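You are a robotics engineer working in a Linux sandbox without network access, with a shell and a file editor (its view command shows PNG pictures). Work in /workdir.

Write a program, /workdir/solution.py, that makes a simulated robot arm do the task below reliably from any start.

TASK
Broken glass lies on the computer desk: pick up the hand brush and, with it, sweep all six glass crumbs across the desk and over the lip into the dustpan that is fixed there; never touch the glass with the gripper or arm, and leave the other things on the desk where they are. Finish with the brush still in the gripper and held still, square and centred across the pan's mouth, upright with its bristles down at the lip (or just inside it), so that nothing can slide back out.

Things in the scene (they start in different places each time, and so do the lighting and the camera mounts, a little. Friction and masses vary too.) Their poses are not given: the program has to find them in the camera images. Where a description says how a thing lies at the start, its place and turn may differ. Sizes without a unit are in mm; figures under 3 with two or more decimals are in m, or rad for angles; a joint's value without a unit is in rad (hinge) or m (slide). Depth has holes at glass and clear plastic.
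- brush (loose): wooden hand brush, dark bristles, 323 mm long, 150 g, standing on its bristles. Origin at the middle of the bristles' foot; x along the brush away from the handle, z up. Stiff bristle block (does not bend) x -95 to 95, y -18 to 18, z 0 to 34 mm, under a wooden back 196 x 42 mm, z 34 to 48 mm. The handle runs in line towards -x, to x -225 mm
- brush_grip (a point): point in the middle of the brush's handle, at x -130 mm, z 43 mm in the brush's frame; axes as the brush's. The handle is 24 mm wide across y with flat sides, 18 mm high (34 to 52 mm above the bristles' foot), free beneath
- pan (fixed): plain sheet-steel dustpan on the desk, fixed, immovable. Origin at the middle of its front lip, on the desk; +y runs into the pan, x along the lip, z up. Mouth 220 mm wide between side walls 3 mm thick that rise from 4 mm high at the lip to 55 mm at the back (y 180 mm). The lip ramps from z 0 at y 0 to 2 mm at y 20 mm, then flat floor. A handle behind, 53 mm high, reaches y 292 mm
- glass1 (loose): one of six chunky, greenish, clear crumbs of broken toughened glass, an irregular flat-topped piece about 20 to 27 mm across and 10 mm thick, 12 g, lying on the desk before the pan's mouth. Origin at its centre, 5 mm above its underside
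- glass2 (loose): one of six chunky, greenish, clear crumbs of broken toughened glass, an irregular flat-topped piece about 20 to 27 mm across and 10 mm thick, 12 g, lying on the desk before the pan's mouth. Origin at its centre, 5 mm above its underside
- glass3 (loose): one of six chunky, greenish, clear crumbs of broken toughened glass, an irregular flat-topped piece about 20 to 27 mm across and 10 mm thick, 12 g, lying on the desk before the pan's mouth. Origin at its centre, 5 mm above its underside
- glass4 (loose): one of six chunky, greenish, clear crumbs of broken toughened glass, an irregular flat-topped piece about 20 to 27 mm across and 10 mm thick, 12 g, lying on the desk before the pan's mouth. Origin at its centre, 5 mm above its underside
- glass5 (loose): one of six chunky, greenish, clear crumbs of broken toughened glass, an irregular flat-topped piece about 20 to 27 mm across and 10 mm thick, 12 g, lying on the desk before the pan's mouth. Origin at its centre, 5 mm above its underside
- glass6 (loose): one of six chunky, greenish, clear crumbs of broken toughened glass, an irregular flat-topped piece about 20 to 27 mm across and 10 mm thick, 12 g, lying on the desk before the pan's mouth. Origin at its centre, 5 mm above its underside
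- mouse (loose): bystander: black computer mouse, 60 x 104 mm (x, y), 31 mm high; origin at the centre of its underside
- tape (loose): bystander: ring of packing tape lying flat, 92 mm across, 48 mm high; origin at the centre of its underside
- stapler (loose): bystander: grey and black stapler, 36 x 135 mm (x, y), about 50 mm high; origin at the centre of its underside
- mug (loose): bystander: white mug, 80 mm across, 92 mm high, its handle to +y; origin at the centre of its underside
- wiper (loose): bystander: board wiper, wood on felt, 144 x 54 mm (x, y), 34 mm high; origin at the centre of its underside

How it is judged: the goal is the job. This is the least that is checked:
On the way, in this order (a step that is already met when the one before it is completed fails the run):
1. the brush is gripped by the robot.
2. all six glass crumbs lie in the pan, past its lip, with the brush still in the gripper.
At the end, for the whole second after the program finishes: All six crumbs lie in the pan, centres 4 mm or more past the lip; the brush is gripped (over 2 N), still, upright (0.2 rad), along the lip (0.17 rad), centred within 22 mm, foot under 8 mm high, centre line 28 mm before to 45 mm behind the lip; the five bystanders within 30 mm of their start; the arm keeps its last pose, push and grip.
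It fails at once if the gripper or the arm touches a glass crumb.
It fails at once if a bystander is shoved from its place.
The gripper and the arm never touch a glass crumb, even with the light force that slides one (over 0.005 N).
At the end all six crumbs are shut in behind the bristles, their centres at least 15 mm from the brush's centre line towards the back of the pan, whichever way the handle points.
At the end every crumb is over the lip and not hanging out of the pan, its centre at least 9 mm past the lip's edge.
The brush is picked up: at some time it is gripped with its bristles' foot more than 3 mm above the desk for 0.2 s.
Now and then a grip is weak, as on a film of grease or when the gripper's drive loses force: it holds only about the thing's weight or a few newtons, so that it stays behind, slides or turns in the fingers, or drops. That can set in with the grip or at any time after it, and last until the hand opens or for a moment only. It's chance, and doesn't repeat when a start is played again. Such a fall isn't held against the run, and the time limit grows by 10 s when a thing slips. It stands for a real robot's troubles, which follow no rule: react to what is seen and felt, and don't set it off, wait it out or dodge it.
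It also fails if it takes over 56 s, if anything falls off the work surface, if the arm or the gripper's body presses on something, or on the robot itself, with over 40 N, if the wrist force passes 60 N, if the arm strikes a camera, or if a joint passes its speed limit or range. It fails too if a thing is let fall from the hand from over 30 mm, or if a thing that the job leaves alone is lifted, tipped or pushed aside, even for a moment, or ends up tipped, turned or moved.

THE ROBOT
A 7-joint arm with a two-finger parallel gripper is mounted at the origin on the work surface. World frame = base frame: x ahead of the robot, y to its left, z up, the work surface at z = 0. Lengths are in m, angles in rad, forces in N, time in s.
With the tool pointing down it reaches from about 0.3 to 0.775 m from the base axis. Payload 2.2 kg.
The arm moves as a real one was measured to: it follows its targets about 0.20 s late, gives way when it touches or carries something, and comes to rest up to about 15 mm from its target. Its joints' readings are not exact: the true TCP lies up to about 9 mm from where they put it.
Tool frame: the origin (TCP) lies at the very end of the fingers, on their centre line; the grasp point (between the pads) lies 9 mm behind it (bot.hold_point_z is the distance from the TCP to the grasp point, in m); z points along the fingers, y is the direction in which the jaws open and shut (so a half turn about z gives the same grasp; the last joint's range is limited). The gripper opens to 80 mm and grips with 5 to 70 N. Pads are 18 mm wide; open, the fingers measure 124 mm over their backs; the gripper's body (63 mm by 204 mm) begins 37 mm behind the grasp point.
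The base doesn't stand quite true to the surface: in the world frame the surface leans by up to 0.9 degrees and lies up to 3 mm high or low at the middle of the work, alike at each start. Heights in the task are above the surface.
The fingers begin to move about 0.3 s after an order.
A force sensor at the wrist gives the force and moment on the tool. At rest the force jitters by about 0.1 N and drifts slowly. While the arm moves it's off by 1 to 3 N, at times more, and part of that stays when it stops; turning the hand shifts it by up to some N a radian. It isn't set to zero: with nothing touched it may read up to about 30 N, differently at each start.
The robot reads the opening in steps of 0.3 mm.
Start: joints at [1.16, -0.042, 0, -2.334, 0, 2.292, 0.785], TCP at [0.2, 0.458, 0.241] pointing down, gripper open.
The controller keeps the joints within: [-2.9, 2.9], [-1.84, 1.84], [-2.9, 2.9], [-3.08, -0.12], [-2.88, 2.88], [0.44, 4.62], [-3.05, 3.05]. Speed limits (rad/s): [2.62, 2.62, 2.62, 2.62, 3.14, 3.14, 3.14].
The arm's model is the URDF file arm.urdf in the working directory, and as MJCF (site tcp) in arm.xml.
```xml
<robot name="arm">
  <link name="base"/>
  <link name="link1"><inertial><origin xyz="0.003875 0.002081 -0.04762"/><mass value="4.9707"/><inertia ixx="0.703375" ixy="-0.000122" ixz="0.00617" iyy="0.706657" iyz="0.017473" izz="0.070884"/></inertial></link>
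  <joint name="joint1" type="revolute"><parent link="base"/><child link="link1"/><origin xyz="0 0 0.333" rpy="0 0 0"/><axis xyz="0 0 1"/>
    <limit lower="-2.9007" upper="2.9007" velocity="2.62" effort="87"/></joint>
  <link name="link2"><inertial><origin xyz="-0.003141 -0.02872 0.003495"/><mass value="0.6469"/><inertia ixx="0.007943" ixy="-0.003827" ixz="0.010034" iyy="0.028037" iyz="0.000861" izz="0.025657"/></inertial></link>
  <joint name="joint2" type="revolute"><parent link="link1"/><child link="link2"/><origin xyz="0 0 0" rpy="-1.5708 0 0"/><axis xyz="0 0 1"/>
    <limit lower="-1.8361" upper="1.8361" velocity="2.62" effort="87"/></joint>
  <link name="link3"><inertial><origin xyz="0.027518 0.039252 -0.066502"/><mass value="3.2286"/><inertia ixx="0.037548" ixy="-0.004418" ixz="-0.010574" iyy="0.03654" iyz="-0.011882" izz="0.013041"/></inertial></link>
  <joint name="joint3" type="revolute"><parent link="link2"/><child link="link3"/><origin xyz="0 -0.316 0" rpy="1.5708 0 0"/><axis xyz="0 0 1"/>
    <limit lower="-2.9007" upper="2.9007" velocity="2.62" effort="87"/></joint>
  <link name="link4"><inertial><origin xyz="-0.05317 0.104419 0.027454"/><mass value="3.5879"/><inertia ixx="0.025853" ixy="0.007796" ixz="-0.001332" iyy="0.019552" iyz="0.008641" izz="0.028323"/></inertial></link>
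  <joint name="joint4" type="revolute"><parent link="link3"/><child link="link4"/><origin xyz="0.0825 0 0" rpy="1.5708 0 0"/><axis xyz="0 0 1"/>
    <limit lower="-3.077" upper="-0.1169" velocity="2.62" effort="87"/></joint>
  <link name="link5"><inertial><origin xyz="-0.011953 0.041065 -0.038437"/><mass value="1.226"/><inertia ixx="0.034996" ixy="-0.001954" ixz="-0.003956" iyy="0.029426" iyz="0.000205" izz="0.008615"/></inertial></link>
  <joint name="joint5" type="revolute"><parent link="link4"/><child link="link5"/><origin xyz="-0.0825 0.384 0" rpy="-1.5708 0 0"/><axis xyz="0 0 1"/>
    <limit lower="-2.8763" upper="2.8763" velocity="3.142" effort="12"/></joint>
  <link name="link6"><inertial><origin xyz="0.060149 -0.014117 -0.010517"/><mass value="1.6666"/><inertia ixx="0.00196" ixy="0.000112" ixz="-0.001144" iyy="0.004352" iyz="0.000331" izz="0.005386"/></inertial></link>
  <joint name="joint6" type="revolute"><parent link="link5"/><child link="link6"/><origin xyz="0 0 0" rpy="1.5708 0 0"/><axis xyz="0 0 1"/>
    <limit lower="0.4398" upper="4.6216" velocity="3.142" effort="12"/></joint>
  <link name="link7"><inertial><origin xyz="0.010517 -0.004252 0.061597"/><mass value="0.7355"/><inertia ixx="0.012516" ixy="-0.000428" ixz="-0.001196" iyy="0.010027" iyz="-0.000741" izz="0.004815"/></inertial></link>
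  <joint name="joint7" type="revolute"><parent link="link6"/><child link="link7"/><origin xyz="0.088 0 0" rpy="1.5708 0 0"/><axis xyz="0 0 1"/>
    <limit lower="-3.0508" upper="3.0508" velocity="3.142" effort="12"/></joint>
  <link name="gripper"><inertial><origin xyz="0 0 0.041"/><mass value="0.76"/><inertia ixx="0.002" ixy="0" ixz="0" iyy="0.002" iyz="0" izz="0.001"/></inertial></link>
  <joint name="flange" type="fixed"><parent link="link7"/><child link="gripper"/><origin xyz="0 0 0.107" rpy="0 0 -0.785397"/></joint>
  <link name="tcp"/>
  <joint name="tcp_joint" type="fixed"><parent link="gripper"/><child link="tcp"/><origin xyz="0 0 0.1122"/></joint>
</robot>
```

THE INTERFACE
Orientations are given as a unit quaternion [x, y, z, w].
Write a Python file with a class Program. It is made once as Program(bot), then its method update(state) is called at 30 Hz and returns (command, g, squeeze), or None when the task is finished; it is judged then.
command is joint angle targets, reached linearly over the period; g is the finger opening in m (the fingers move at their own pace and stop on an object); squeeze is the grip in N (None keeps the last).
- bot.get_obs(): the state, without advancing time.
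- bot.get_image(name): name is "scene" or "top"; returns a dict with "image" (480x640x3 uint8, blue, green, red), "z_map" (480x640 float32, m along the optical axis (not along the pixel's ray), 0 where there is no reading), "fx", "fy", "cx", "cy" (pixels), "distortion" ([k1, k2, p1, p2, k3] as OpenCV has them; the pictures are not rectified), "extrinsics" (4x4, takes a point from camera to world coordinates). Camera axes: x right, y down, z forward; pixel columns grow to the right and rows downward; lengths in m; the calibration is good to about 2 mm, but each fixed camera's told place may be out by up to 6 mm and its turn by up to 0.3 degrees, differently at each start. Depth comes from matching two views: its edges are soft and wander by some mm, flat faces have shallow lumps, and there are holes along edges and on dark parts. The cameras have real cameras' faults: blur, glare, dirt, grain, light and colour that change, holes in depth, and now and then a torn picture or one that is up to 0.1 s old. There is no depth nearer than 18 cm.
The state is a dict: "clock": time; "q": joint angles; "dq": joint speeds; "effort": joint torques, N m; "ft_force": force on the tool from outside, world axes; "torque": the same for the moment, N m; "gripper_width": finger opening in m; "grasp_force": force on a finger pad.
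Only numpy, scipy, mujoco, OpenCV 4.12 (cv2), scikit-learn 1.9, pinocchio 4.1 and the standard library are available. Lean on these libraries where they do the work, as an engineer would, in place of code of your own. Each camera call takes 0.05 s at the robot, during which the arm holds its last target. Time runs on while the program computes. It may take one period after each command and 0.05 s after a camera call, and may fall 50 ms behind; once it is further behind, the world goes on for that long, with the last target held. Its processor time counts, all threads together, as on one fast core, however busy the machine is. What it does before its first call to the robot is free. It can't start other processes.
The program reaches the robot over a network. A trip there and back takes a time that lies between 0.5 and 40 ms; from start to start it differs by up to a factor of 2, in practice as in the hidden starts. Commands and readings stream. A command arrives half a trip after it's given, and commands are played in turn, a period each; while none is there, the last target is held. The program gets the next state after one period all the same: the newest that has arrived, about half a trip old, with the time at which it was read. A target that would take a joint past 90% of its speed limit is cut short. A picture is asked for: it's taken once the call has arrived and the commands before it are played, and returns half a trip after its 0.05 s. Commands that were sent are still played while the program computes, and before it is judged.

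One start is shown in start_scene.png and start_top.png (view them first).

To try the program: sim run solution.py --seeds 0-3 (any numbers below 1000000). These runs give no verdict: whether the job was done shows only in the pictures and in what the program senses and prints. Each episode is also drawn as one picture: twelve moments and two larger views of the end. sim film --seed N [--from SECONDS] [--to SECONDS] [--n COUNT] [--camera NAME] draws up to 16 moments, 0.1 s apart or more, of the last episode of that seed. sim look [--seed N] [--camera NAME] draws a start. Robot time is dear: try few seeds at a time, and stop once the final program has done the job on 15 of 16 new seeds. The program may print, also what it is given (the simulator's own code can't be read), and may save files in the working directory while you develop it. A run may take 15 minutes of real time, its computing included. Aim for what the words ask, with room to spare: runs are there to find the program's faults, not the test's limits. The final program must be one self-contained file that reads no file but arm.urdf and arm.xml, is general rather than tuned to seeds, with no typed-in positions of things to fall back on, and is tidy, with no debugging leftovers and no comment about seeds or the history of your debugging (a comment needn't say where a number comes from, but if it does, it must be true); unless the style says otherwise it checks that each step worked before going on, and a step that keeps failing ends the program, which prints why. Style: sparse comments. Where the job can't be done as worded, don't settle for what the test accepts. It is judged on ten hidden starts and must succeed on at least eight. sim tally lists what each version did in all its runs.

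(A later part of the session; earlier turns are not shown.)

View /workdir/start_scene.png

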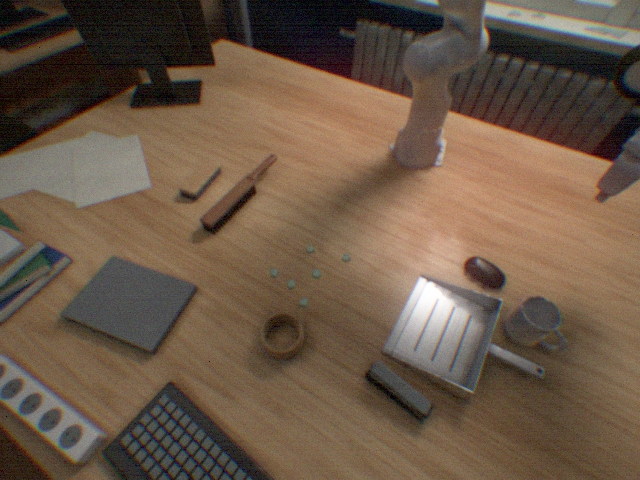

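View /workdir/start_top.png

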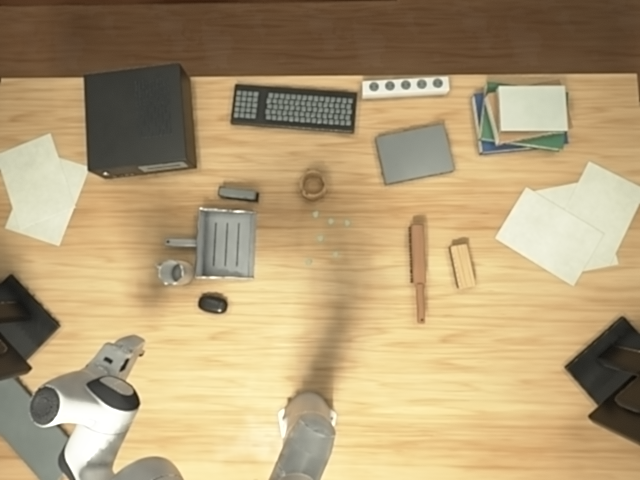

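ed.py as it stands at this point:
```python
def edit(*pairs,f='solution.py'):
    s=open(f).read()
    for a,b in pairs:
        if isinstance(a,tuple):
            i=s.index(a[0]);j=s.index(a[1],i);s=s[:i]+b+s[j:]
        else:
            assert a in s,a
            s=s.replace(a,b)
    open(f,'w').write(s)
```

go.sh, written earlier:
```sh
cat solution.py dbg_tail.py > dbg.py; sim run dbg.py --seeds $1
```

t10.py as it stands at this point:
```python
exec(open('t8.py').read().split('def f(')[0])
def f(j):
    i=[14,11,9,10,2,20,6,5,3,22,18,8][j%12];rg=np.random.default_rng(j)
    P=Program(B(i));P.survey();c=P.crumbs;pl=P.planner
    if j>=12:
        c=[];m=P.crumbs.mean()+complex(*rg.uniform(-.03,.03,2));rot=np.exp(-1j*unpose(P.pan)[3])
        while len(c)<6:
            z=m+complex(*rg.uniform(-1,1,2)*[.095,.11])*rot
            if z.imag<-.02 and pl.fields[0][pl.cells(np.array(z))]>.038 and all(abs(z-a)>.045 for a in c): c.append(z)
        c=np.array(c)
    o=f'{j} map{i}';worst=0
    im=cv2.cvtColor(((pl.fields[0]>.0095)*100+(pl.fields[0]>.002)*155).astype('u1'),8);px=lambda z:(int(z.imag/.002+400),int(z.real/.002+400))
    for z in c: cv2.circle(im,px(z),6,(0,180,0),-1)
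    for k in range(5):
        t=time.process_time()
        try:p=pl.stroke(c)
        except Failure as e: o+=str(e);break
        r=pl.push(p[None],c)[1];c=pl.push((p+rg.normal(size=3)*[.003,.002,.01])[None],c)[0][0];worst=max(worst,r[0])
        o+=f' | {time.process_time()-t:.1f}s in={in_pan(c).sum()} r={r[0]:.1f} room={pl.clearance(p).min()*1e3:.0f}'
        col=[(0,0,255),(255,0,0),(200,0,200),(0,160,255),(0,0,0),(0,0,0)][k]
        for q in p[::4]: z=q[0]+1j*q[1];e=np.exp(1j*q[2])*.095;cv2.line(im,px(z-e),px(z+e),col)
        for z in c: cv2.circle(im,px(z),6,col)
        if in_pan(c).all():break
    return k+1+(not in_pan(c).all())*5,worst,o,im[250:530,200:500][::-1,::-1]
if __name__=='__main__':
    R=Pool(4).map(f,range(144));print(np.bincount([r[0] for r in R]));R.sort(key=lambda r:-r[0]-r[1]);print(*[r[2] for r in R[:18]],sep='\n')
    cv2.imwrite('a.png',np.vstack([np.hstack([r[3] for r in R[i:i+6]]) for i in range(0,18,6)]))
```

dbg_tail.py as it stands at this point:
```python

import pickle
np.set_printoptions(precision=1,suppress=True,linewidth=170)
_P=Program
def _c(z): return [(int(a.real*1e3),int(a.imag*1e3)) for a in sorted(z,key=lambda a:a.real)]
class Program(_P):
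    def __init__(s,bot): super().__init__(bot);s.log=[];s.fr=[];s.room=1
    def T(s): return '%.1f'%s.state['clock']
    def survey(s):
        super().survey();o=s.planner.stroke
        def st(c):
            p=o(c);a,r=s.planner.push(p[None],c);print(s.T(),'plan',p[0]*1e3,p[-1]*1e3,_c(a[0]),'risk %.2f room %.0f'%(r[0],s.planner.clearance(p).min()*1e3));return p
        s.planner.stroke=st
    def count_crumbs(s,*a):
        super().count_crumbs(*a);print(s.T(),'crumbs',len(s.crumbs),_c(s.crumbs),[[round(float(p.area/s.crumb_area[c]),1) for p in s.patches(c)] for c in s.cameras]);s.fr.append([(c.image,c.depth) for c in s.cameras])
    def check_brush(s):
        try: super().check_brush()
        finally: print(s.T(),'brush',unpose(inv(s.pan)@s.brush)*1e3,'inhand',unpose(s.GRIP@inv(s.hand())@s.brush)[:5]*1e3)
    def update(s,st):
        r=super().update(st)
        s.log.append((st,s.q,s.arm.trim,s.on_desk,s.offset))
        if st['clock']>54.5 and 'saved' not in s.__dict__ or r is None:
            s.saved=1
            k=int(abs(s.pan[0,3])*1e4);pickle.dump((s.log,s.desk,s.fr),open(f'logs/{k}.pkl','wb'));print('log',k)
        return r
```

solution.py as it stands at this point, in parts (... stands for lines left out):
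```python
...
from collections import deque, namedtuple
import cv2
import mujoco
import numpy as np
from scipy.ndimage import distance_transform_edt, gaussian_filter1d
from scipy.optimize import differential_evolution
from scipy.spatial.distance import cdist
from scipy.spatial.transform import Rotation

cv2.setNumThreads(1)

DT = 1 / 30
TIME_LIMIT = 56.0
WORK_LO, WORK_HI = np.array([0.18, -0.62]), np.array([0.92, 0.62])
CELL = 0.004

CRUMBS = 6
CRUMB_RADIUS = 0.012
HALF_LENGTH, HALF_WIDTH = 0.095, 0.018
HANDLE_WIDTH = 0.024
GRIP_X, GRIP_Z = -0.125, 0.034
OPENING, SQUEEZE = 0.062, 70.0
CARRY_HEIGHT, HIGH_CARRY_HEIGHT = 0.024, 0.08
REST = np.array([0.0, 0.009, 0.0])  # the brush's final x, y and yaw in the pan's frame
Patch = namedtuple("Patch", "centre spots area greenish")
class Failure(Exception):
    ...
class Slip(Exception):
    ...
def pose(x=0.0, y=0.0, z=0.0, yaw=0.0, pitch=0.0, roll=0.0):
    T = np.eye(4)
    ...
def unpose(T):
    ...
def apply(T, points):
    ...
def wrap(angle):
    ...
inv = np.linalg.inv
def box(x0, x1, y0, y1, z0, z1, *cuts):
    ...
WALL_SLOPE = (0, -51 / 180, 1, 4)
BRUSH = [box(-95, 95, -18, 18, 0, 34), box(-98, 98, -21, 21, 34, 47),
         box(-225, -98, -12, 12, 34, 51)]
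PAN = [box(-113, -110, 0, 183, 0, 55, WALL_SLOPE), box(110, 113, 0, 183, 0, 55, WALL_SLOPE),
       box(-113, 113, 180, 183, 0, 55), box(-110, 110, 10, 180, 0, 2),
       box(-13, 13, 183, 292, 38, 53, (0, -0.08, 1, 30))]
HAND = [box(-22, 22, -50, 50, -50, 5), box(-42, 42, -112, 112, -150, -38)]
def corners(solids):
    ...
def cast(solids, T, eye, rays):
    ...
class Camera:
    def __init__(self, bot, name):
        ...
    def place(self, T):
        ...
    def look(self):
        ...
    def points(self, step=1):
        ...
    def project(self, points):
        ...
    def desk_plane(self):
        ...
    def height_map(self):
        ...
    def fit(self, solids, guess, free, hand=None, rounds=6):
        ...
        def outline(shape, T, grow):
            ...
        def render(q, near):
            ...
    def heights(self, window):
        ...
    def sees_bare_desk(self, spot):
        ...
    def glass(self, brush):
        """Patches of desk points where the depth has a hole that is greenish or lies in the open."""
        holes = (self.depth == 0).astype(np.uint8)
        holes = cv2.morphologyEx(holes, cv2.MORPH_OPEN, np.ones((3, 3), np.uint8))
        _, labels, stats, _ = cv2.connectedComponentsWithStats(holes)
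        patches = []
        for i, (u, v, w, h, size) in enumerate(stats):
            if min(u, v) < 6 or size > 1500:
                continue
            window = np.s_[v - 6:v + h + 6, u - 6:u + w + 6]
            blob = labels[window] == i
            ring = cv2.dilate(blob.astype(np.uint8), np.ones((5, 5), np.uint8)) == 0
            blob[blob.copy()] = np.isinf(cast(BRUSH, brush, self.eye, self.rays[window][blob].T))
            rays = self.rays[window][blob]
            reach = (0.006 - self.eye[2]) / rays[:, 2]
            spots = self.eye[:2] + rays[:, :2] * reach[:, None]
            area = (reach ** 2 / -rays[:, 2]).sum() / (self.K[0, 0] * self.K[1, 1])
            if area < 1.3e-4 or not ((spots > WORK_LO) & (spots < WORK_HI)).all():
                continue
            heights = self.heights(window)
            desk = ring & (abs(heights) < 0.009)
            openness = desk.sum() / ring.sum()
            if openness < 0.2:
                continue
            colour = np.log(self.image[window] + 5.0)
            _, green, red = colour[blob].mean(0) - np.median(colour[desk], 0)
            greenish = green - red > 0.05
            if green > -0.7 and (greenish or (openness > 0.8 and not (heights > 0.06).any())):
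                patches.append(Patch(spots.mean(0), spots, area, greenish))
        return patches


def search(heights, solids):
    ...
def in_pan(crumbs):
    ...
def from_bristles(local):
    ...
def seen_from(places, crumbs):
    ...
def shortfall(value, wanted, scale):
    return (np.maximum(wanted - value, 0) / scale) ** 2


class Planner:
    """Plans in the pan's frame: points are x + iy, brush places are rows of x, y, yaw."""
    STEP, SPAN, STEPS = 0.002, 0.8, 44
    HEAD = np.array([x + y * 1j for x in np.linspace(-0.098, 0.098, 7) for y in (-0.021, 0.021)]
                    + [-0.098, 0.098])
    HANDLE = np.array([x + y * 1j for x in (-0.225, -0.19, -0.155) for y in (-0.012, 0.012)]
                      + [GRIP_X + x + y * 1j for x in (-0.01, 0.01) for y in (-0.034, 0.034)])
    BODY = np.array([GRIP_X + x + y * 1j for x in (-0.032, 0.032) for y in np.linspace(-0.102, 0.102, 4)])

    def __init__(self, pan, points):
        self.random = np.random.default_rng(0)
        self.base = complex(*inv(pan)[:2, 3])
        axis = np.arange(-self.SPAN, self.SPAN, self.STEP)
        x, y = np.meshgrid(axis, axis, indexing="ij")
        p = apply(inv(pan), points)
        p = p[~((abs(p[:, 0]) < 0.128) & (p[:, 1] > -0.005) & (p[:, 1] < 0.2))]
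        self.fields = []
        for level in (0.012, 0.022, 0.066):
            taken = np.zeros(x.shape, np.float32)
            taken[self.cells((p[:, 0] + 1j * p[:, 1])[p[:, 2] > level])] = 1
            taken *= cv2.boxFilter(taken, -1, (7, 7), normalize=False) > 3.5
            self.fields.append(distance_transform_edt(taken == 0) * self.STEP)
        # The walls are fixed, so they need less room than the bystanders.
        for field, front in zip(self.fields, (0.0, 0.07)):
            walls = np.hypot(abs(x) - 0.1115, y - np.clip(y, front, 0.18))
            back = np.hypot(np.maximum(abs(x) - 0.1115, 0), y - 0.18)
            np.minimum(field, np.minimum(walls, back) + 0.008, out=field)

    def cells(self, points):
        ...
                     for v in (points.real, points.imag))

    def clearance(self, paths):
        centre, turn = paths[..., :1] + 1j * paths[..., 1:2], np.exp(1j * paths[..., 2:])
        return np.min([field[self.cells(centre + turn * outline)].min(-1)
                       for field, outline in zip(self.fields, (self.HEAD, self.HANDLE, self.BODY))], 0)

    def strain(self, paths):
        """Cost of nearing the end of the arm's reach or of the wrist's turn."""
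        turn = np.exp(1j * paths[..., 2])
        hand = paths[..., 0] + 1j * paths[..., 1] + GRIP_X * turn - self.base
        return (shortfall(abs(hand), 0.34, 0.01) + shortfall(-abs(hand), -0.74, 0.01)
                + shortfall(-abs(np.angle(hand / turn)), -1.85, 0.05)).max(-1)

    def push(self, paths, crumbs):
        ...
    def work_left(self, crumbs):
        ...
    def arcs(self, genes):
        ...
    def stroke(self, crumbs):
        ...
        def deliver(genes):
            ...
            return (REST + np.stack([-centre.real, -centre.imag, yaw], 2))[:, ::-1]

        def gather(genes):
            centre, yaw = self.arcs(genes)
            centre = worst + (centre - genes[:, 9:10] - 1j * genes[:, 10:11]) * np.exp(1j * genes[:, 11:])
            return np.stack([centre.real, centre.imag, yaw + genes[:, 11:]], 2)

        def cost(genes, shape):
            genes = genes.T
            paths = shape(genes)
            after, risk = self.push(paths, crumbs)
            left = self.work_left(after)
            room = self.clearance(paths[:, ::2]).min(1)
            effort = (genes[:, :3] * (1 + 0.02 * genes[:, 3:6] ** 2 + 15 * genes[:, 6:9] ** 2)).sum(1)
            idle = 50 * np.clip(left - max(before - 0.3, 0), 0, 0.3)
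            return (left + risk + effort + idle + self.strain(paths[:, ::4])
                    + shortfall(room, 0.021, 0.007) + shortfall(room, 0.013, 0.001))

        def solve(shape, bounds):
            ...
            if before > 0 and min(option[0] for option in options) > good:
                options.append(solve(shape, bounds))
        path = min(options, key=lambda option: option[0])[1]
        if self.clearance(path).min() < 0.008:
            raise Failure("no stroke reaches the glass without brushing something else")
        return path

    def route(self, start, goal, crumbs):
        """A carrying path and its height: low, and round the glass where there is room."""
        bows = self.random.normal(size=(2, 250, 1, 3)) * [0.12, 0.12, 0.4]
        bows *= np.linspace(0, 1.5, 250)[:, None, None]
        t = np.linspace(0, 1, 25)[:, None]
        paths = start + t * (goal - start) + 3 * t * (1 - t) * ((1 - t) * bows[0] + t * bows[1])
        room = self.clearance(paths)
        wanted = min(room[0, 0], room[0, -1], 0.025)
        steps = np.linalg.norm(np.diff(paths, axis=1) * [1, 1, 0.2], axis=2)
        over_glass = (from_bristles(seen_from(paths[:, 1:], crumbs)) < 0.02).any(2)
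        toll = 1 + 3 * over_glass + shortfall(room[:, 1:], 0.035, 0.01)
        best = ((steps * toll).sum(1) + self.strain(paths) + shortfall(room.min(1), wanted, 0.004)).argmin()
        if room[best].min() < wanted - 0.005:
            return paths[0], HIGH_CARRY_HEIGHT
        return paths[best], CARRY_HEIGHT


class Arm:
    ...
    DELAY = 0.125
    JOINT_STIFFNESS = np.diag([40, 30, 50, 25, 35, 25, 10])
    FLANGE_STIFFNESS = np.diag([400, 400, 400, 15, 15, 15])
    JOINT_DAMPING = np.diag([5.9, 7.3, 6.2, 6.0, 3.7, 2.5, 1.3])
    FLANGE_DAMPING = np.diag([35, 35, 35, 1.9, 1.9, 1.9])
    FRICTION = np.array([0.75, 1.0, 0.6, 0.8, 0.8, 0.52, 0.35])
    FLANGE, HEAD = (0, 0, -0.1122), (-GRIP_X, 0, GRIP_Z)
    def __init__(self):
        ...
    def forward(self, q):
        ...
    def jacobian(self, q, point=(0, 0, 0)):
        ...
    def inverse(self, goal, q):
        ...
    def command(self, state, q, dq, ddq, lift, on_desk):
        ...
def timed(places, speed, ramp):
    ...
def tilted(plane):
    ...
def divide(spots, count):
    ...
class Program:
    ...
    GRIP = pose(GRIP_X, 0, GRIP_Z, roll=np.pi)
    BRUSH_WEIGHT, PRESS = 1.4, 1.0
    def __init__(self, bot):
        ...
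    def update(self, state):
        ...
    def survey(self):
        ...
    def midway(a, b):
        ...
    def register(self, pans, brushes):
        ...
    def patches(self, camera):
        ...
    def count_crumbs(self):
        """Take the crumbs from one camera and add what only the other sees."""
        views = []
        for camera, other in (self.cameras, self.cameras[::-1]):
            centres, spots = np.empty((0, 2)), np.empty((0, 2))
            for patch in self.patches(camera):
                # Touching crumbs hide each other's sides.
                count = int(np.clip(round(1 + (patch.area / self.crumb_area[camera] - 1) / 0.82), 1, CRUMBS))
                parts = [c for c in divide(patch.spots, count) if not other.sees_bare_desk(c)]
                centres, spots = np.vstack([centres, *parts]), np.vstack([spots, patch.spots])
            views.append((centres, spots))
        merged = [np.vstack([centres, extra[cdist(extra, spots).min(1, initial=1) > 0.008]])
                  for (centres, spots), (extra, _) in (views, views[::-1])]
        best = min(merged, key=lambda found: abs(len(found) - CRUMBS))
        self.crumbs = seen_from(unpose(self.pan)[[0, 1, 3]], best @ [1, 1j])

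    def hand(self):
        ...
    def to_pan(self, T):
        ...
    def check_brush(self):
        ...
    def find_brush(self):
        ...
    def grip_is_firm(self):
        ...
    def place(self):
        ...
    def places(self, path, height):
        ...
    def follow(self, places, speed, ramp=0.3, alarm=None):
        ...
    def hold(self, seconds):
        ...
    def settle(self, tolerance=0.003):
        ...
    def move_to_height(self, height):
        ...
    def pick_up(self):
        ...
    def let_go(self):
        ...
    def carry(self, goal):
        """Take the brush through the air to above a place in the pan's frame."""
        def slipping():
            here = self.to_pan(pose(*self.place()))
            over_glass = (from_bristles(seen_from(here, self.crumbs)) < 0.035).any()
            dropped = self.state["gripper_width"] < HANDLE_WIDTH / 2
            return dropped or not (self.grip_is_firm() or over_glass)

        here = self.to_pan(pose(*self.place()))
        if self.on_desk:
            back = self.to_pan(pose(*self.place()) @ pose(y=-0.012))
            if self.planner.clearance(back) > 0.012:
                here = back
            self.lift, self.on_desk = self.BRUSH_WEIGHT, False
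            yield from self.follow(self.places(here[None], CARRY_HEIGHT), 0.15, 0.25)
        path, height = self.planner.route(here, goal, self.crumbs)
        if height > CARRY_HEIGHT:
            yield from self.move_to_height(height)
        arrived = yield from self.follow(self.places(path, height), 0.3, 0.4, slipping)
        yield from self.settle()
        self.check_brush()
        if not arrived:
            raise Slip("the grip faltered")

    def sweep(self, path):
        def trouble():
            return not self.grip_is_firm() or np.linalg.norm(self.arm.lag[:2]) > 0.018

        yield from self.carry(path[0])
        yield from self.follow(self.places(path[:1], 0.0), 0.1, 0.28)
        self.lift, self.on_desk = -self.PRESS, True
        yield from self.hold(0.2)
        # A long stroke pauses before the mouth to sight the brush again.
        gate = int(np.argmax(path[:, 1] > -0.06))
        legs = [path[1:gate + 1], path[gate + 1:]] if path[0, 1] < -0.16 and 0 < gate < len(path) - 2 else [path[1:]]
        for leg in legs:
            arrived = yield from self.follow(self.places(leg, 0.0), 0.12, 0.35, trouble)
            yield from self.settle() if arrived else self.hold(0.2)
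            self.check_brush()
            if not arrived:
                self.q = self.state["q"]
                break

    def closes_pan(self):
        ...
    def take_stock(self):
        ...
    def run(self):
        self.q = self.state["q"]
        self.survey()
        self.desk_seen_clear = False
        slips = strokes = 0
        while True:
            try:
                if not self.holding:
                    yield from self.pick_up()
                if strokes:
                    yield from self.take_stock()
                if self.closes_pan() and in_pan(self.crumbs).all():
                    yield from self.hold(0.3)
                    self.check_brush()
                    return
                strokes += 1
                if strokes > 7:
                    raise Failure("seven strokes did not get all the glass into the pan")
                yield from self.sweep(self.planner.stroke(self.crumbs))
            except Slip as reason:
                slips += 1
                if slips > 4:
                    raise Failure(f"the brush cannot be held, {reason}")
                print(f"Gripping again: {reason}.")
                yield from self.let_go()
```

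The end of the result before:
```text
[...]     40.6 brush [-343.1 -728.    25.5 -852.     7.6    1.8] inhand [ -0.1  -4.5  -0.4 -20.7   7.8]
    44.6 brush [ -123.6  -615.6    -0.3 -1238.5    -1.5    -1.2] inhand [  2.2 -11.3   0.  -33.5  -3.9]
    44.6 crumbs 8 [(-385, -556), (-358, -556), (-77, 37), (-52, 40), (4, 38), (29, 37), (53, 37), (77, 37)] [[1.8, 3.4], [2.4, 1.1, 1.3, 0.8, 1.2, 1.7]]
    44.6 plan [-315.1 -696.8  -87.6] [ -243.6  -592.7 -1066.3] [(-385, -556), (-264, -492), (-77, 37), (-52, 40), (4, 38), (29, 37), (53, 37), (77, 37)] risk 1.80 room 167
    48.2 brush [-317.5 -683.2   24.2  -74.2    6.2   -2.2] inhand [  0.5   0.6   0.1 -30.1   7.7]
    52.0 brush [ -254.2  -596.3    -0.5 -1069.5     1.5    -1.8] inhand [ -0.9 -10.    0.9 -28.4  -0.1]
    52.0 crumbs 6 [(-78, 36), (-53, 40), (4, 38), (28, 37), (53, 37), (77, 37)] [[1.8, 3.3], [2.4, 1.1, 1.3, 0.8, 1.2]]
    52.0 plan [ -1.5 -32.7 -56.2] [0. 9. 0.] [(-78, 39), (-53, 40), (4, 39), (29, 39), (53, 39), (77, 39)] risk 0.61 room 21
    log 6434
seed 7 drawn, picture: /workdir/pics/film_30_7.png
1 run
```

```bash
cd /workdir; cat > t11.py <<'E'
import pickle,sys,cv2,numpy as np
L,D,F=pickle.load(open(sys.argv[1],'rb'));rows=[]
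for i in map(int,sys.argv[2:]):
    r=[]
    for im,z in F[i]:
        im=cv2.resize(im,None,fx=1.5,fy=1.5);h=cv2.resize(cv2.morphologyEx((z==0).astype('u1'),cv2.MORPH_OPEN,np.ones((3,3))),None,fx=1.5,fy=1.5,interpolation=0)
        cv2.drawContours(im,cv2.findContours(h,1,1)[0],-1,(0,0,255));r.append(im)
    rows.append(np.hstack(r))
cv2.imwrite('a.png',np.vstack(rows))
E
python t11.py logs/6434.pkl 5 6
```

View /workdir/a.png

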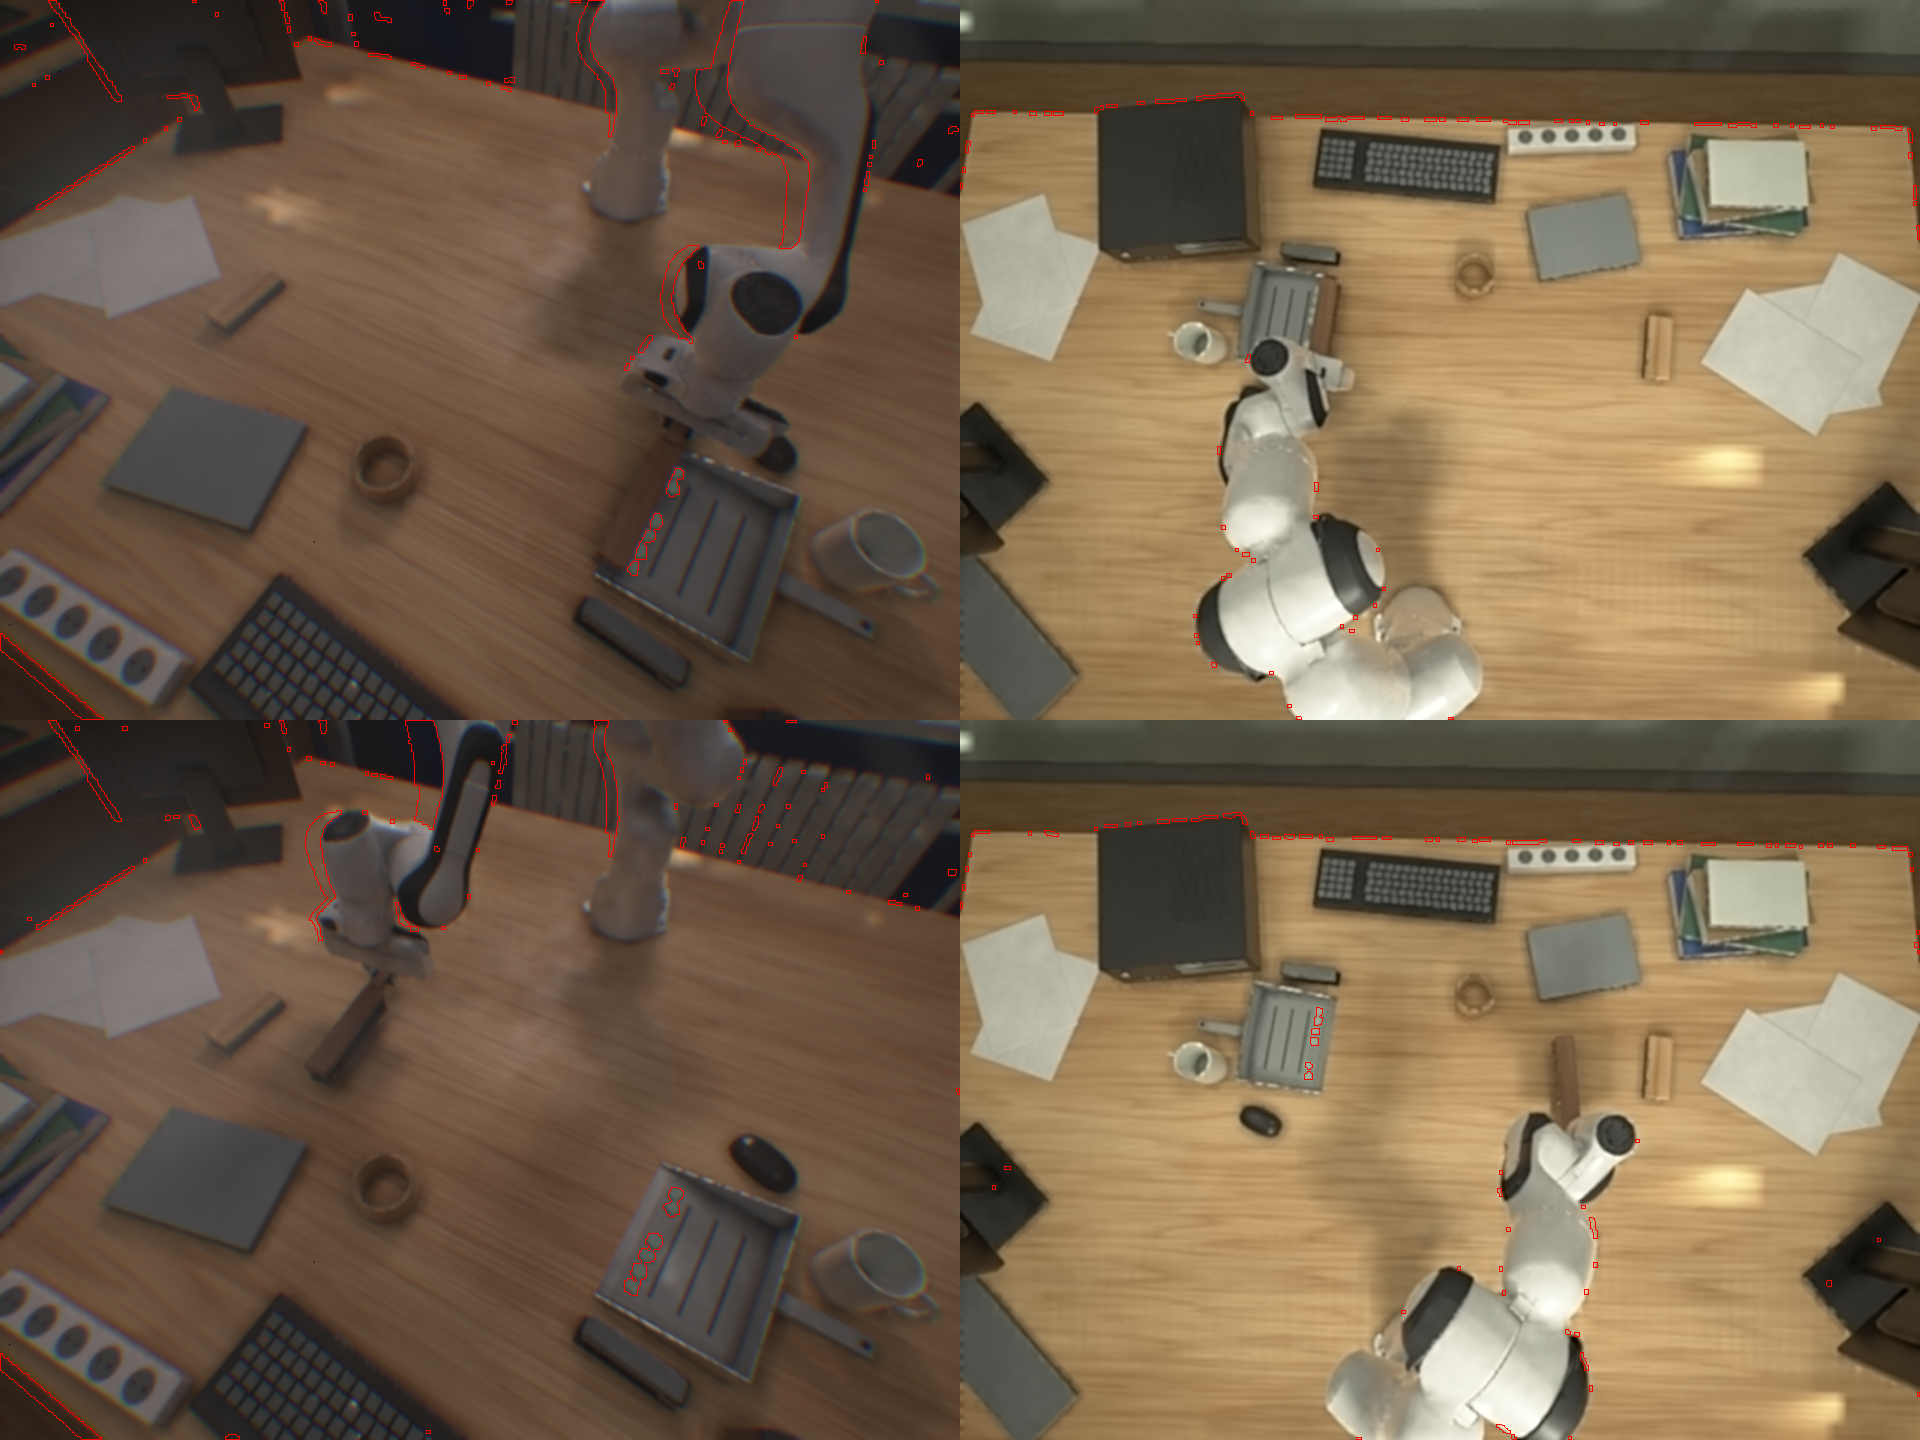

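```bash
cd /workdir; python - <<'E'
from ed import edit
edit(("            if openness < 0.2:","            if openness < 0.2 or (heights > 0.075).any():"),
("(greenish or (openness > 0.8 and not (heights > 0.06).any()))","(greenish or openness > 0.8)"),
(("                # Touching crumbs hide","                parts = ["),'''                # Touching crumbs hide each other's sides, and the brush may hide half of a row.
                by_area = 1 + (patch.area / self.crumb_area[camera] - 1) / 0.82
                by_length = max(cv2.minAreaRect(patch.spots.astype(np.float32))[1]) / 0.025
                count = int(np.clip(round(max(by_area, by_length)), 1, CRUMBS))
'''),
("        self.crumbs = seen_from(",'''        if len(best) > CRUMBS:
            apart = np.linalg.norm(best - np.median(best, 0), axis=1)
            best = best[apart <= max(np.sort(apart)[CRUMBS - 1], 0.4 if self.holding else 0.2)]
        self.crumbs = seen_from('''),
("np.linspace(-0.098, 0.098, 7)","np.linspace(-0.098, 0.098, 11)"),
(("        return np.min([field","    def strain"),'''        room = [field[self.cells(centre + turn * outline)].min(-1)
                for field, outline in zip(self.fields, (self.HEAD, self.HANDLE, self.BODY))]
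        return np.min(room + [1.3 * from_bristles(seen_from(paths, self.WALLS)).min(-1)], 0)

'''),
("\n    def __init__(self, pan, points)","    WALLS = np.array([x + y * 1j for x in (-0.1115, 0.1115) for y in (0, 0.03, 0.06)])\n\n    def __init__(self, pan, points)"),
(("        def cost(genes, shape)","    def route("),'''        def cost(genes, shape, flip):
            genes = genes.T
            paths = shape(genes)
            after, risk = self.push(paths, crumbs)
            left = self.work_left(after)
            held = paths[:, ::2] + [0, 0, flip]
            room = self.clearance(held).min(1)
            effort = (genes[:, :3] * (1 + 0.02 * genes[:, 3:6] ** 2 + 15 * genes[:, 6:9] ** 2)).sum(1)
            idle = 50 * np.clip(left - max(before - 0.3, 0), 0, 0.3)
            return (left + risk + effort + idle + self.strain(held)
                    + shortfall(room, 0.021, 0.007) + shortfall(room, 0.014, 0.001))

        def solve(shape, bounds, flip=0.0):
            low, high = np.array(bounds).T
            genes = self.random.uniform(low, high, (600, len(low)))
            genes[:, 3:9] *= np.linspace(0, 1, len(genes))[:, None]
            first = genes[np.argsort(cost(genes.T, shape, flip))[:70]]
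            best = differential_evolution(cost, bounds, (shape, flip), "currenttobest1bin", maxiter=45,
                                          mutation=(0.4, 0.9), recombination=0.9, init=first,
                                          seed=self.random, polish=False, vectorized=True, updating="deferred")
            return best.fun, shape(best.x[None])[0] + [0, 0, flip]

        bends = [(-10, 10)] * 3 + [(-0.35, 0.35)] * 3
        to_lip = deliver, [(0.015, 0.12), (0.01, 0.2), (0.01, 0.25)] + bends
        from_stray = gather, ([(0.02, 0.09)] * 3 + bends
                              + [(-0.09, 0.09), (0.04, 0.14), (inward - 0.8, inward + 0.8)])
        backhand = *from_stray, -np.pi * np.sign(inward)
        score, path = solve(*to_lip)
        for good_enough, kind in ((0.9, to_lip), (1.7, from_stray), (3.5, backhand), (5.0, from_stray)):
            if before > 0 and score > good_enough:
                score, path = min((score, path), solve(*kind), key=lambda option: option[0])
        if self.clearance(path).min() < 0.009:
            raise Failure("no stroke reaches the glass without brushing something else")
        return path

'''),
("            back = self.to_pan(pose(*self.place()) @ pose(y=-0.012))\n","            back = here - 0.012 * self.heading\n"),
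("        yield from self.carry(path[0])\n","        yield from self.carry(path[0])\n        self.heading = (path[-1] - path[-2]) * [1, 1, 0] / np.linalg.norm((path[-1] - path[-2])[:2])\n"),
('''                self.q = self.state["q"]
                break''','''                print("Stroke cut short: the brush was held up or the grip faltered.")
                self.q, self.arm.trim = self.state["q"], np.zeros(7)
                break'''),
(("                if strokes > 7:","                yield from self.sweep("),'''                if self.state["clock"] > TIME_LIMIT + SLIP_ALLOWANCE * slips - 5:
                    raise Failure(f"{strokes - 1} strokes did not finish the job and the time is up")
'''),
("TIME_LIMIT = 56.0","TIME_LIMIT, SLIP_ALLOWANCE = 56.0, 10.0"),
)
fl="p=p+[0,0,np.pi*((complex(*(p[1]-p[0])[:2])*np.exp(-1j*p[0,2])).imag<0)];"
edit(("        r=pl.push(p[None]","        p0=p;"+fl+"r=pl.push(p[None]"),("pl.clearance(p)","pl.clearance(p0)"),f='t10.py')
edit(("p=o(c);","p=p0=o(c);"+fl),("p[0]*1e3,p[-1]*1e3","p0[0]*1e3,p0[-1]*1e3"),("clearance(p).min()*1e3));return p","clearance(p0).min()*1e3));return p0"),f='dbg_tail.py')
E
python t10.py | head -8;  sh go.sh 14; sh go.sh 7-9
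```

```text
[  0 114  16   1   1   0   0   0   0   1  11]
96 map14 | 1.4s in=0 r=1.1 room=18 | 1.8s in=0 r=0.3 room=21 | 1.4s in=2 r=1.8 room=20 | 1.7s in=2 r=0.0 room=32 | 1.4s in=2 r=2.2 room=14
24 map14 | 1.0s in=0 r=0.0 room=22 | 2.0s in=0 r=0.1 room=18 | 1.9s in=0 r=0.0 room=21 | 2.0s in=0 r=2.1 room=14 | 1.7s in=0 r=0.0 room=32
84 map14 | 0.8s in=0 r=0.0 room=20 | 0.7s in=0 r=0.5 room=19 | 1.4s in=0 r=1.9 room=20 | 1.4s in=0 r=1.9 room=21 | 1.3s in=0 r=0.0 room=34
60 map14 | 0.5s in=0 r=0.0 room=49 | 1.7s in=0 r=0.1 room=20 | 1.5s in=0 r=0.0 room=14 | 1.4s in=1 r=1.9 room=18 | 0.9s in=1 r=0.0 room=19
122 map9 | 1.1s in=5 r=2.4 room=14 | 0.3s in=5 r=4.0 room=21 | 0.9s in=5 r=7.4 room=12 | 1.2s in=6 r=7.6 room=12
0 map14 | 1.4s in=0 r=0.1 room=20 | 1.5s in=0 r=0.0 room=23 | 1.5s in=3 r=1.4 room=20 | 1.6s in=3 r=0.0 room=22 | 0.9s in=3 r=0.0 room=17
132 map14 | 0.7s in=0 r=0.0 room=21 | 1.4s in=0 r=0.0 room=20 | 1.5s in=2 r=2.3 room=20no stroke reaches the glass without brushing something else
seed 14: ran (55.35 s, 9.3 s of it while the program computed)
  peaks (forces smoothed over 0.04 s; joint_speed as a share of its limit): {'wrist_N': 3.15, 'joint_speed': 0.51}
  printed:
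    0.0 crumbs 6 [(-185, -45), (-105, -116), (-89, -45), (-45, -20), (-21, -163), (0, -72)] [[1.1, 1.0, 1.1, 1.0, 1.0, 1.0], [1.1, 0.9, 1.0, 1.2, 0.9, 1.0]]
    7.0 brush [-108.8 -407.8   20.4 -291.8    1.7    1.3] inhand [ -0.    2.7  -2.  -40.    4.2]
    7.0 plan [-252.5  -73.4 1237.3] [ -95.8 -132.6 1190.3] [(-66, -140), (-50, -99), (-45, -20), (-40, -75), (-21, -163), (0, -72)] risk 0.14 room 21
    10.9 brush [-250.4  -60.5   28.9 1254.1   -9.3   -1.1] inhand [ 12.3   1.7   1.7 -31.5  -9.2]
    14.1 brush [ -93.4 -130.1    1.5 1179.1  -14.8   -0.9] inhand [ 13.5   1.4   2.3 -43.  -12.5]
    14.1 crumbs 6 [(-66, -136), (-48, -96), (-46, -20), (-35, -68), (-21, -163), (0, -73)] [[0.7, 0.9, 0.9, 1.1, 1.0, 1.0], [1.1, 0.9]]
    14.1 plan [ -59.6 -220.2  168.9] [ -62.2  -41.5 -128.4] [(-57, -13), (-41, 4), (-33, -19), (-17, 2), (-8, -20), (13, -21)] risk 0.06 room 17
    18.3 brush [ -70.  -219.2   23.2  154.2   16.6   -2.7] inhand [  2.4   4.4   1.  -50.9  17. ]
    21.9 brush [ -70.3  -61.6    0.7 -145.7   11.3    0.6] inhand [ -0.9   0.3   2.7 -39.7   9. ]
    23.1 brush [ -62.3  -41.6    0.  -126.    -2.4    0.5] inhand [ -1.1   0.1   1.4 -38.4   0.5]
    23.1 crumbs 6 [(-56, -15), (-41, 2), (-33, -16), (-19, -1), (-5, -21), (16, -23)] [[5.3], []]
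    23.1 plan [ -63.4 -153.7 -128.2] [-65.4 -36.5 -45.3] [(-57, -8), (-43, 12), (-32, -10), (-18, 9), (-4, -10), (18, -10)] risk 0.68 room 18
    26.3 brush [ -62.8 -152.9   22.8 -121.9    5.9   -0.7] inhand [ -0.7   1.3  -0.3 -34.9   7.2]
    29.1 brush [-67.5 -38.1   0.5 -58.5   7.4  -0.7] inhand [ -0.9   1.    2.8 -43.7   3.3]
    29.1 crumbs 6 [(-55, -12), (-42, 6), (-32, -12), (-18, 2), (-4, -14), (17, -15)] [[5.3], []]
    29.1 plan [-112.2 -131.3 -340.6] [ -91.6  -69.9 -301.4] [(-56, -13), (-42, 8), (-32, -14), (-18, 5), (-5, -15), (18, -15)] risk 0.00 room 42
    32.5 brush [-115.  -132.5   21.9 -342.    14.8    0.3] inhand [ -2.9  -1.1  -0.  -45.8  16.5]
    34.8 brush [ -91.5  -70.5   -0.4 -297.8    2.6   -0. ] inhand [ -2.2  -1.5   1.4 -41.4   2.5]
    34.8 crumbs 6 [(-54, -14), (-42, 6), (-33, -12), (-18, 2), (-4, -15), (18, -15)] [[5.7], [6.8]]
    34.8 plan [-112.2 -117.7 -445.1] [-86.6 -26.5 103.5] [(-57, 5), (-45, 26), (-30, 6), (-18, 28), (-1, 11), (19, -16)] risk 3.27 room 14
    38.6 brush [-114.3 -118.8   22.4 -439.1   19.8   -2.3] inhand [ -3.   -2.9  -0.3 -35.2  16.6]
    41.6 brush [-85.3 -21.4   1.1  98.8  -1.6   0.5] inhand [  0.3   1.8   2.8 -41.9  -4.8]
    41.6 crumbs 6 [(-58, 8), (-47, 26), (-34, 13), (-17, 21), (2, 14), (22, -14)] [[4.3, 0.9], []]
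    41.6 plan [-178.5  -85.6 -480.1] [-143.8  -24.3 -427.5] [(-59, 7), (-48, 29), (-35, 9), (-16, 24), (4, 12), (22, -14)] risk 0.00 room 23
    44.8 brush [-186.2  -88.4   22.  -485.7    8.9   -0.2] inhand [ -3.7  -3.8   0.1 -43.4   7.3]
    47.2 brush [-143.4  -25.    -0.2 -434.    -1.    -1.8] inhand [ -1.9  -3.8   2.1 -46.   -3.8]
    47.2 crumbs 7 [(-62, 5), (-47, 26), (-45, 7), (-30, 14), (-15, 21), (1, 13), (21, -14)] [[4.8, 1.0], [1.2, 5.4]]
    47.2 plan [-105.1 -142.7 -737.2] [ -52.5  -85.8 -615.7] [(-70, 6), (-49, 29), (-47, -1), (-28, 13), (-10, 29), (4, 11), (21, -14)] risk 0.00 room 23
    51.1 brush [-106.8 -144.9   21.  -724.2   11.7   -1.4] inhand [ -3.1  -5.6  -0.6 -31.5  12. ]
    53.5 brush [ -52.5  -84.4   -0.8 -615.5    9.9   -0.9] inhand [ -3.3  -4.4   0.5 -32.6   8.3]
    53.5 crumbs 7 [(-64, 5), (-48, 8), (-47, 26), (-31, 13), (-15, 21), (1, 13), (21, -13)] [[4.7, 0.9], [1.2]]
    Stopped: 7 strokes did not finish the job and the time is up.
    log 6587
seed 14 drawn, picture: /workdir/pics/film_31_14.png
1 run
seed 7: ran (17.68 s, 1.23 s of it while the program computed)
  peaks (forces smoothed over 0.04 s; joint_speed as a share of its limit): {'wrist_N': 4.56, 'joint_speed': 0.54}
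  printed:
    0.0 crumbs 6 [(-106, -318), (-105, -223), (-42, -240), (7, -278), (30, -214), (38, -375)] [[1.0, 1.0, 1.0, 1.0, 0.9, 0.7], [0.9, 1.1, 1.0, 1.3, 0.8, 1.0]]
    7.0 brush [ -15.9 -545.4   21.8  163.5    5.3   -0.6] inhand [  0.2   1.4  -1.5 -29.6   8.3]
    7.0 plan [ -30.  -425.9  -20. ] [0. 9. 0.] [(-78, 39), (-54, 39), (-5, 39), (27, 39), (49, 39), (72, 39)] risk 0.52 room 21
    9.0 brush [ -35.2 -427.6   24.4  -32.1   12.3    3.1] inhand [ -3.8  -1.9  -1.5 -37.5  10.4]
    13.9 brush [ -3.2 -54.4   1.  -71.4   1.9  -1. ] inhand [ -2.7  -5.7   1.  -36.6  -0.7]
    15.3 brush [0.2 9.7 3.  7.2 2.5 0.9] inhand [ -3.4  -5.8   0.4 -31.6   4.8]
    15.3 crumbs 6 [(-82, 40), (-55, 41), (-1, 41), (23, 41), (48, 40), (68, 42)] [[1.1, 2.1], []]
    16.1 brush [0.9 9.5 3.1 7.3 0.4 0.9] inhand [ -2.7  -6.    0.5 -31.5   2.8]
    Done: the glass is in the pan and the brush closes its mouth.
    log 6434
seed 8: ran (37.49 s, 1.96 s of it while the program computed)
  peaks (forces smoothed over 0.04 s; joint_speed as a share of its limit): {'wrist_N': 5.88, 'joint_speed': 0.53}
  printed:
    0.0 crumbs 6 [(-65, -284), (-63, -131), (-8, -172), (36, -225), (88, -238), (110, -120)] [[1.0, 1.1, 1.1, 1.0, 1.0, 0.7], [1.0, 1.1, 0.9, 1.1, 1.0, 0.9]]
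    7.0 brush [   9.8 -523.    22.6 -162.2   -1.2   -0.5] inhand [ -1.1   0.5  -0.8 -14.9   3.7]
    7.0 plan [  78.1 -298.3 -392.9] [0. 9. 0.] [(-74, 39), (-65, -284), (-50, 39), (-26, 39), (7, 39), (58, 39)] risk 0.17 room 21
    9.6 brush [  74.9 -299.8   22.7 -384.5   11.8    0.6] inhand [-2.1 -2.9 -2.1 -3.6  9.4]
    15.1 brush [ -2.3 -59.8   1.8  90.   15.4   0. ] inhand [ -4.6  -4.2   2.  -12.9   9.2]
    16.6 brush [ 2.9  8.2  3.5  1.8 -2.5  2.6] inhand [-3.5 -5.6  1.3 -9.9  4.8]
    16.6 crumbs 6 [(-73, 38), (-63, -284), (-50, 39), (-23, 39), (19, 38), (63, 37)] [[1.0, 1.3, 0.6, 0.6, 0.4], [1.0]]
    16.6 plan [  12.5 -322.3  159.8] [0. 9. 0.] [(-80, 52), (-67, 34), (-47, 40), (-23, 39), (19, 39), (63, 39)] risk 0.02 room 21
    20.8 brush [   9.7 -317.    22.2  154.3    6.7    0.2] inhand [ -2.5   0.2   0.2 -14.2   2.8]
    24.8 brush [ -4.1 -62.8   1.1  -8.9  11.6  -0.4] inhand [ -3.7  -4.6   2.  -23.   10.1]
    26.3 brush [ 2.9  8.7  3.5 12.1 -8.8  2.7] inhand [ -2.9  -5.6   1.4 -10.4  -2.1]
    26.3 crumbs 5 [(-73, 47), (-52, 41), (-25, 39), (19, 40), (61, 39)] [[2.9, 0.7, 0.4], []]
    30.0 brush [  10.1 -519.4   21.5 -148.2   -2.7   -0.1] inhand [-0.8  1.  -0.9 -9.8 -3.1]
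    30.0 crumbs 6 [(-76, 35), (-69, 52), (-50, 37), (-24, 36), (18, 37), (62, 35)] [[3.8, 0.9, 0.8], [0.8, 1.1, 1.1, 3.1]]
    30.0 plan [  0.6 -26.9  28.7] [0. 9. 0.] [(-77, 38), (-66, 59), (-50, 39), (-24, 39), (19, 39), (62, 39)] risk 0.29 room 21
    33.0 brush [ -4.4 -32.1  26.   24.5  16.    0.2] inhand [ -4.4  -4.8   0.5 -12.9  17.6]
    35.1 brush [ 2.2  8.3  3.4  6.6 -2.8  0.8] inhand [-3.1 -5.7  1.4 -9.5  1. ]
    35.1 crumbs 6 [(-77, 41), (-67, 54), (-51, 39), (-24, 39), (19, 40), (62, 39)] [[2.3, 0.6, 0.7, 0.5], []]
    35.9 brush [ 1.8  8.4  3.4  8.5 -1.2  0.8] inhand [-3.5 -5.6  1.4 -7.7  2.6]
    Done: the glass is in the pan and the brush closes its mouth.
    log 5414
seed 9: ran (31.82 s, 2.67 s of it while the program computed)
  peaks (forces smoothed over 0.04 s; joint_speed as a share of its limit): {'wrist_N': 4.21, 'joint_speed': 0.5}
  printed:
    0.0 crumbs 6 [(-120, -37), (-60, -65), (-55, -121), (22, -220), (34, -91), (52, -150)] [[1.0, 1.1, 1.0, 1.2, 0.9, 1.0], [1.0, 1.0, 1.4, 1.0, 1.0, 1.1]]
    7.1 brush [   6.2 -303.2   22.3  140.8   11.7   -1.2] inhand [ -0.6   3.1  -0.9 -47.2  15.1]
    7.1 plan [-168.6 -172.8 -919.1] [  -43.6   -95.7 -1009.6] [(-58, -15), (-32, -56), (-3, -103), (22, -220), (34, -91), (52, -150)] risk 0.20 room 20
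    10.7 brush [-180.4 -170.4   10.6 -903.4   91.4    1.6] inhand [ -8.   -3.3 -15.5 -21.1  92.1]
    Gripping again: the brush moved in the fingers.
    16.1 brush [-171.7 -176.    23.4 -887.4   -8.3    4. ] inhand [ 0.6 -1.8 -1.6 -3.7 -4. ]
    16.1 crumbs 6 [(-120, -37), (-59, -66), (-55, -121), (22, -220), (35, -92), (53, -149)] [[1.0, 1.1, 1.1, 1.2, 0.9, 1.0], [1.0, 1.0, 1.4, 1.0, 1.0, 1.1]]
    16.1 plan [-128.8 -134.8 -805.8] [  -41.5   -88.5 -1017. ] [(-55, -8), (-30, -49), (0, -97), (22, -220), (35, -92), (53, -149)] risk 0.17 room 19
    18.6 brush [-128.  -133.    23.5 -808.1   10.5   -0.4] inhand [-0.5 -1.6 -1.7 -8.6 10.5]
    21.3 brush [  -41.4   -88.8    -1.5 -1031.8     1.4     0.2] inhand [  0.3  -2.7  -2.6 -19.4  -0.8]
    21.3 crumbs 6 [(-55, -4), (-27, -48), (-1, -93), (21, -221), (35, -92), (53, -150)] [[1.2, 0.8, 0.9, 0.8, 0.9, 1.0], [1.0, 1.0, 1.4, 0.6, 0.6]]
    21.3 plan [ -28.9 -265.7 -143.7] [0. 9. 0.] [(-55, 39), (-24, 39), (4, 39), (26, 39), (47, 39), (69, 39)] risk 0.00 room 20
    24.4 brush [ -28.4 -259.6   24.2 -115.7   -1.4    0.6] inhand [ 1.3  5.3 -2.3 -5.9 -1.7]
    27.9 brush [ -7.  -61.7  -0.1 -91.9  -6.7  -0.7] inhand [  0.7   2.   -1.1 -10.1  -9.5]
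    29.4 brush [ 1.1  9.5  3.4  0.3 -7.5  1.9] inhand [  0.1   1.7  -0.  -10.1  -1.4]
    29.4 crumbs 6 [(-54, 37), (-28, 38), (9, 36), (46, 38), (61, 54), (73, 36)] [[1.9, 0.9, 2.6], []]
    30.2 brush [  0.8   9.3   3.4   1.5 -10.1   1.9] inhand [-0.3  1.6 -0.1 -8.9 -4. ]
    Done: the glass is in the pan and the brush closes its mouth.
    log 5930
seed 7 drawn, picture: /workdir/pics/film_34_7.png
seed 8 drawn, picture: /workdir/pics/film_34_8.png
seed 9 drawn, picture: /workdir/pics/film_34_9.png
3 run
```

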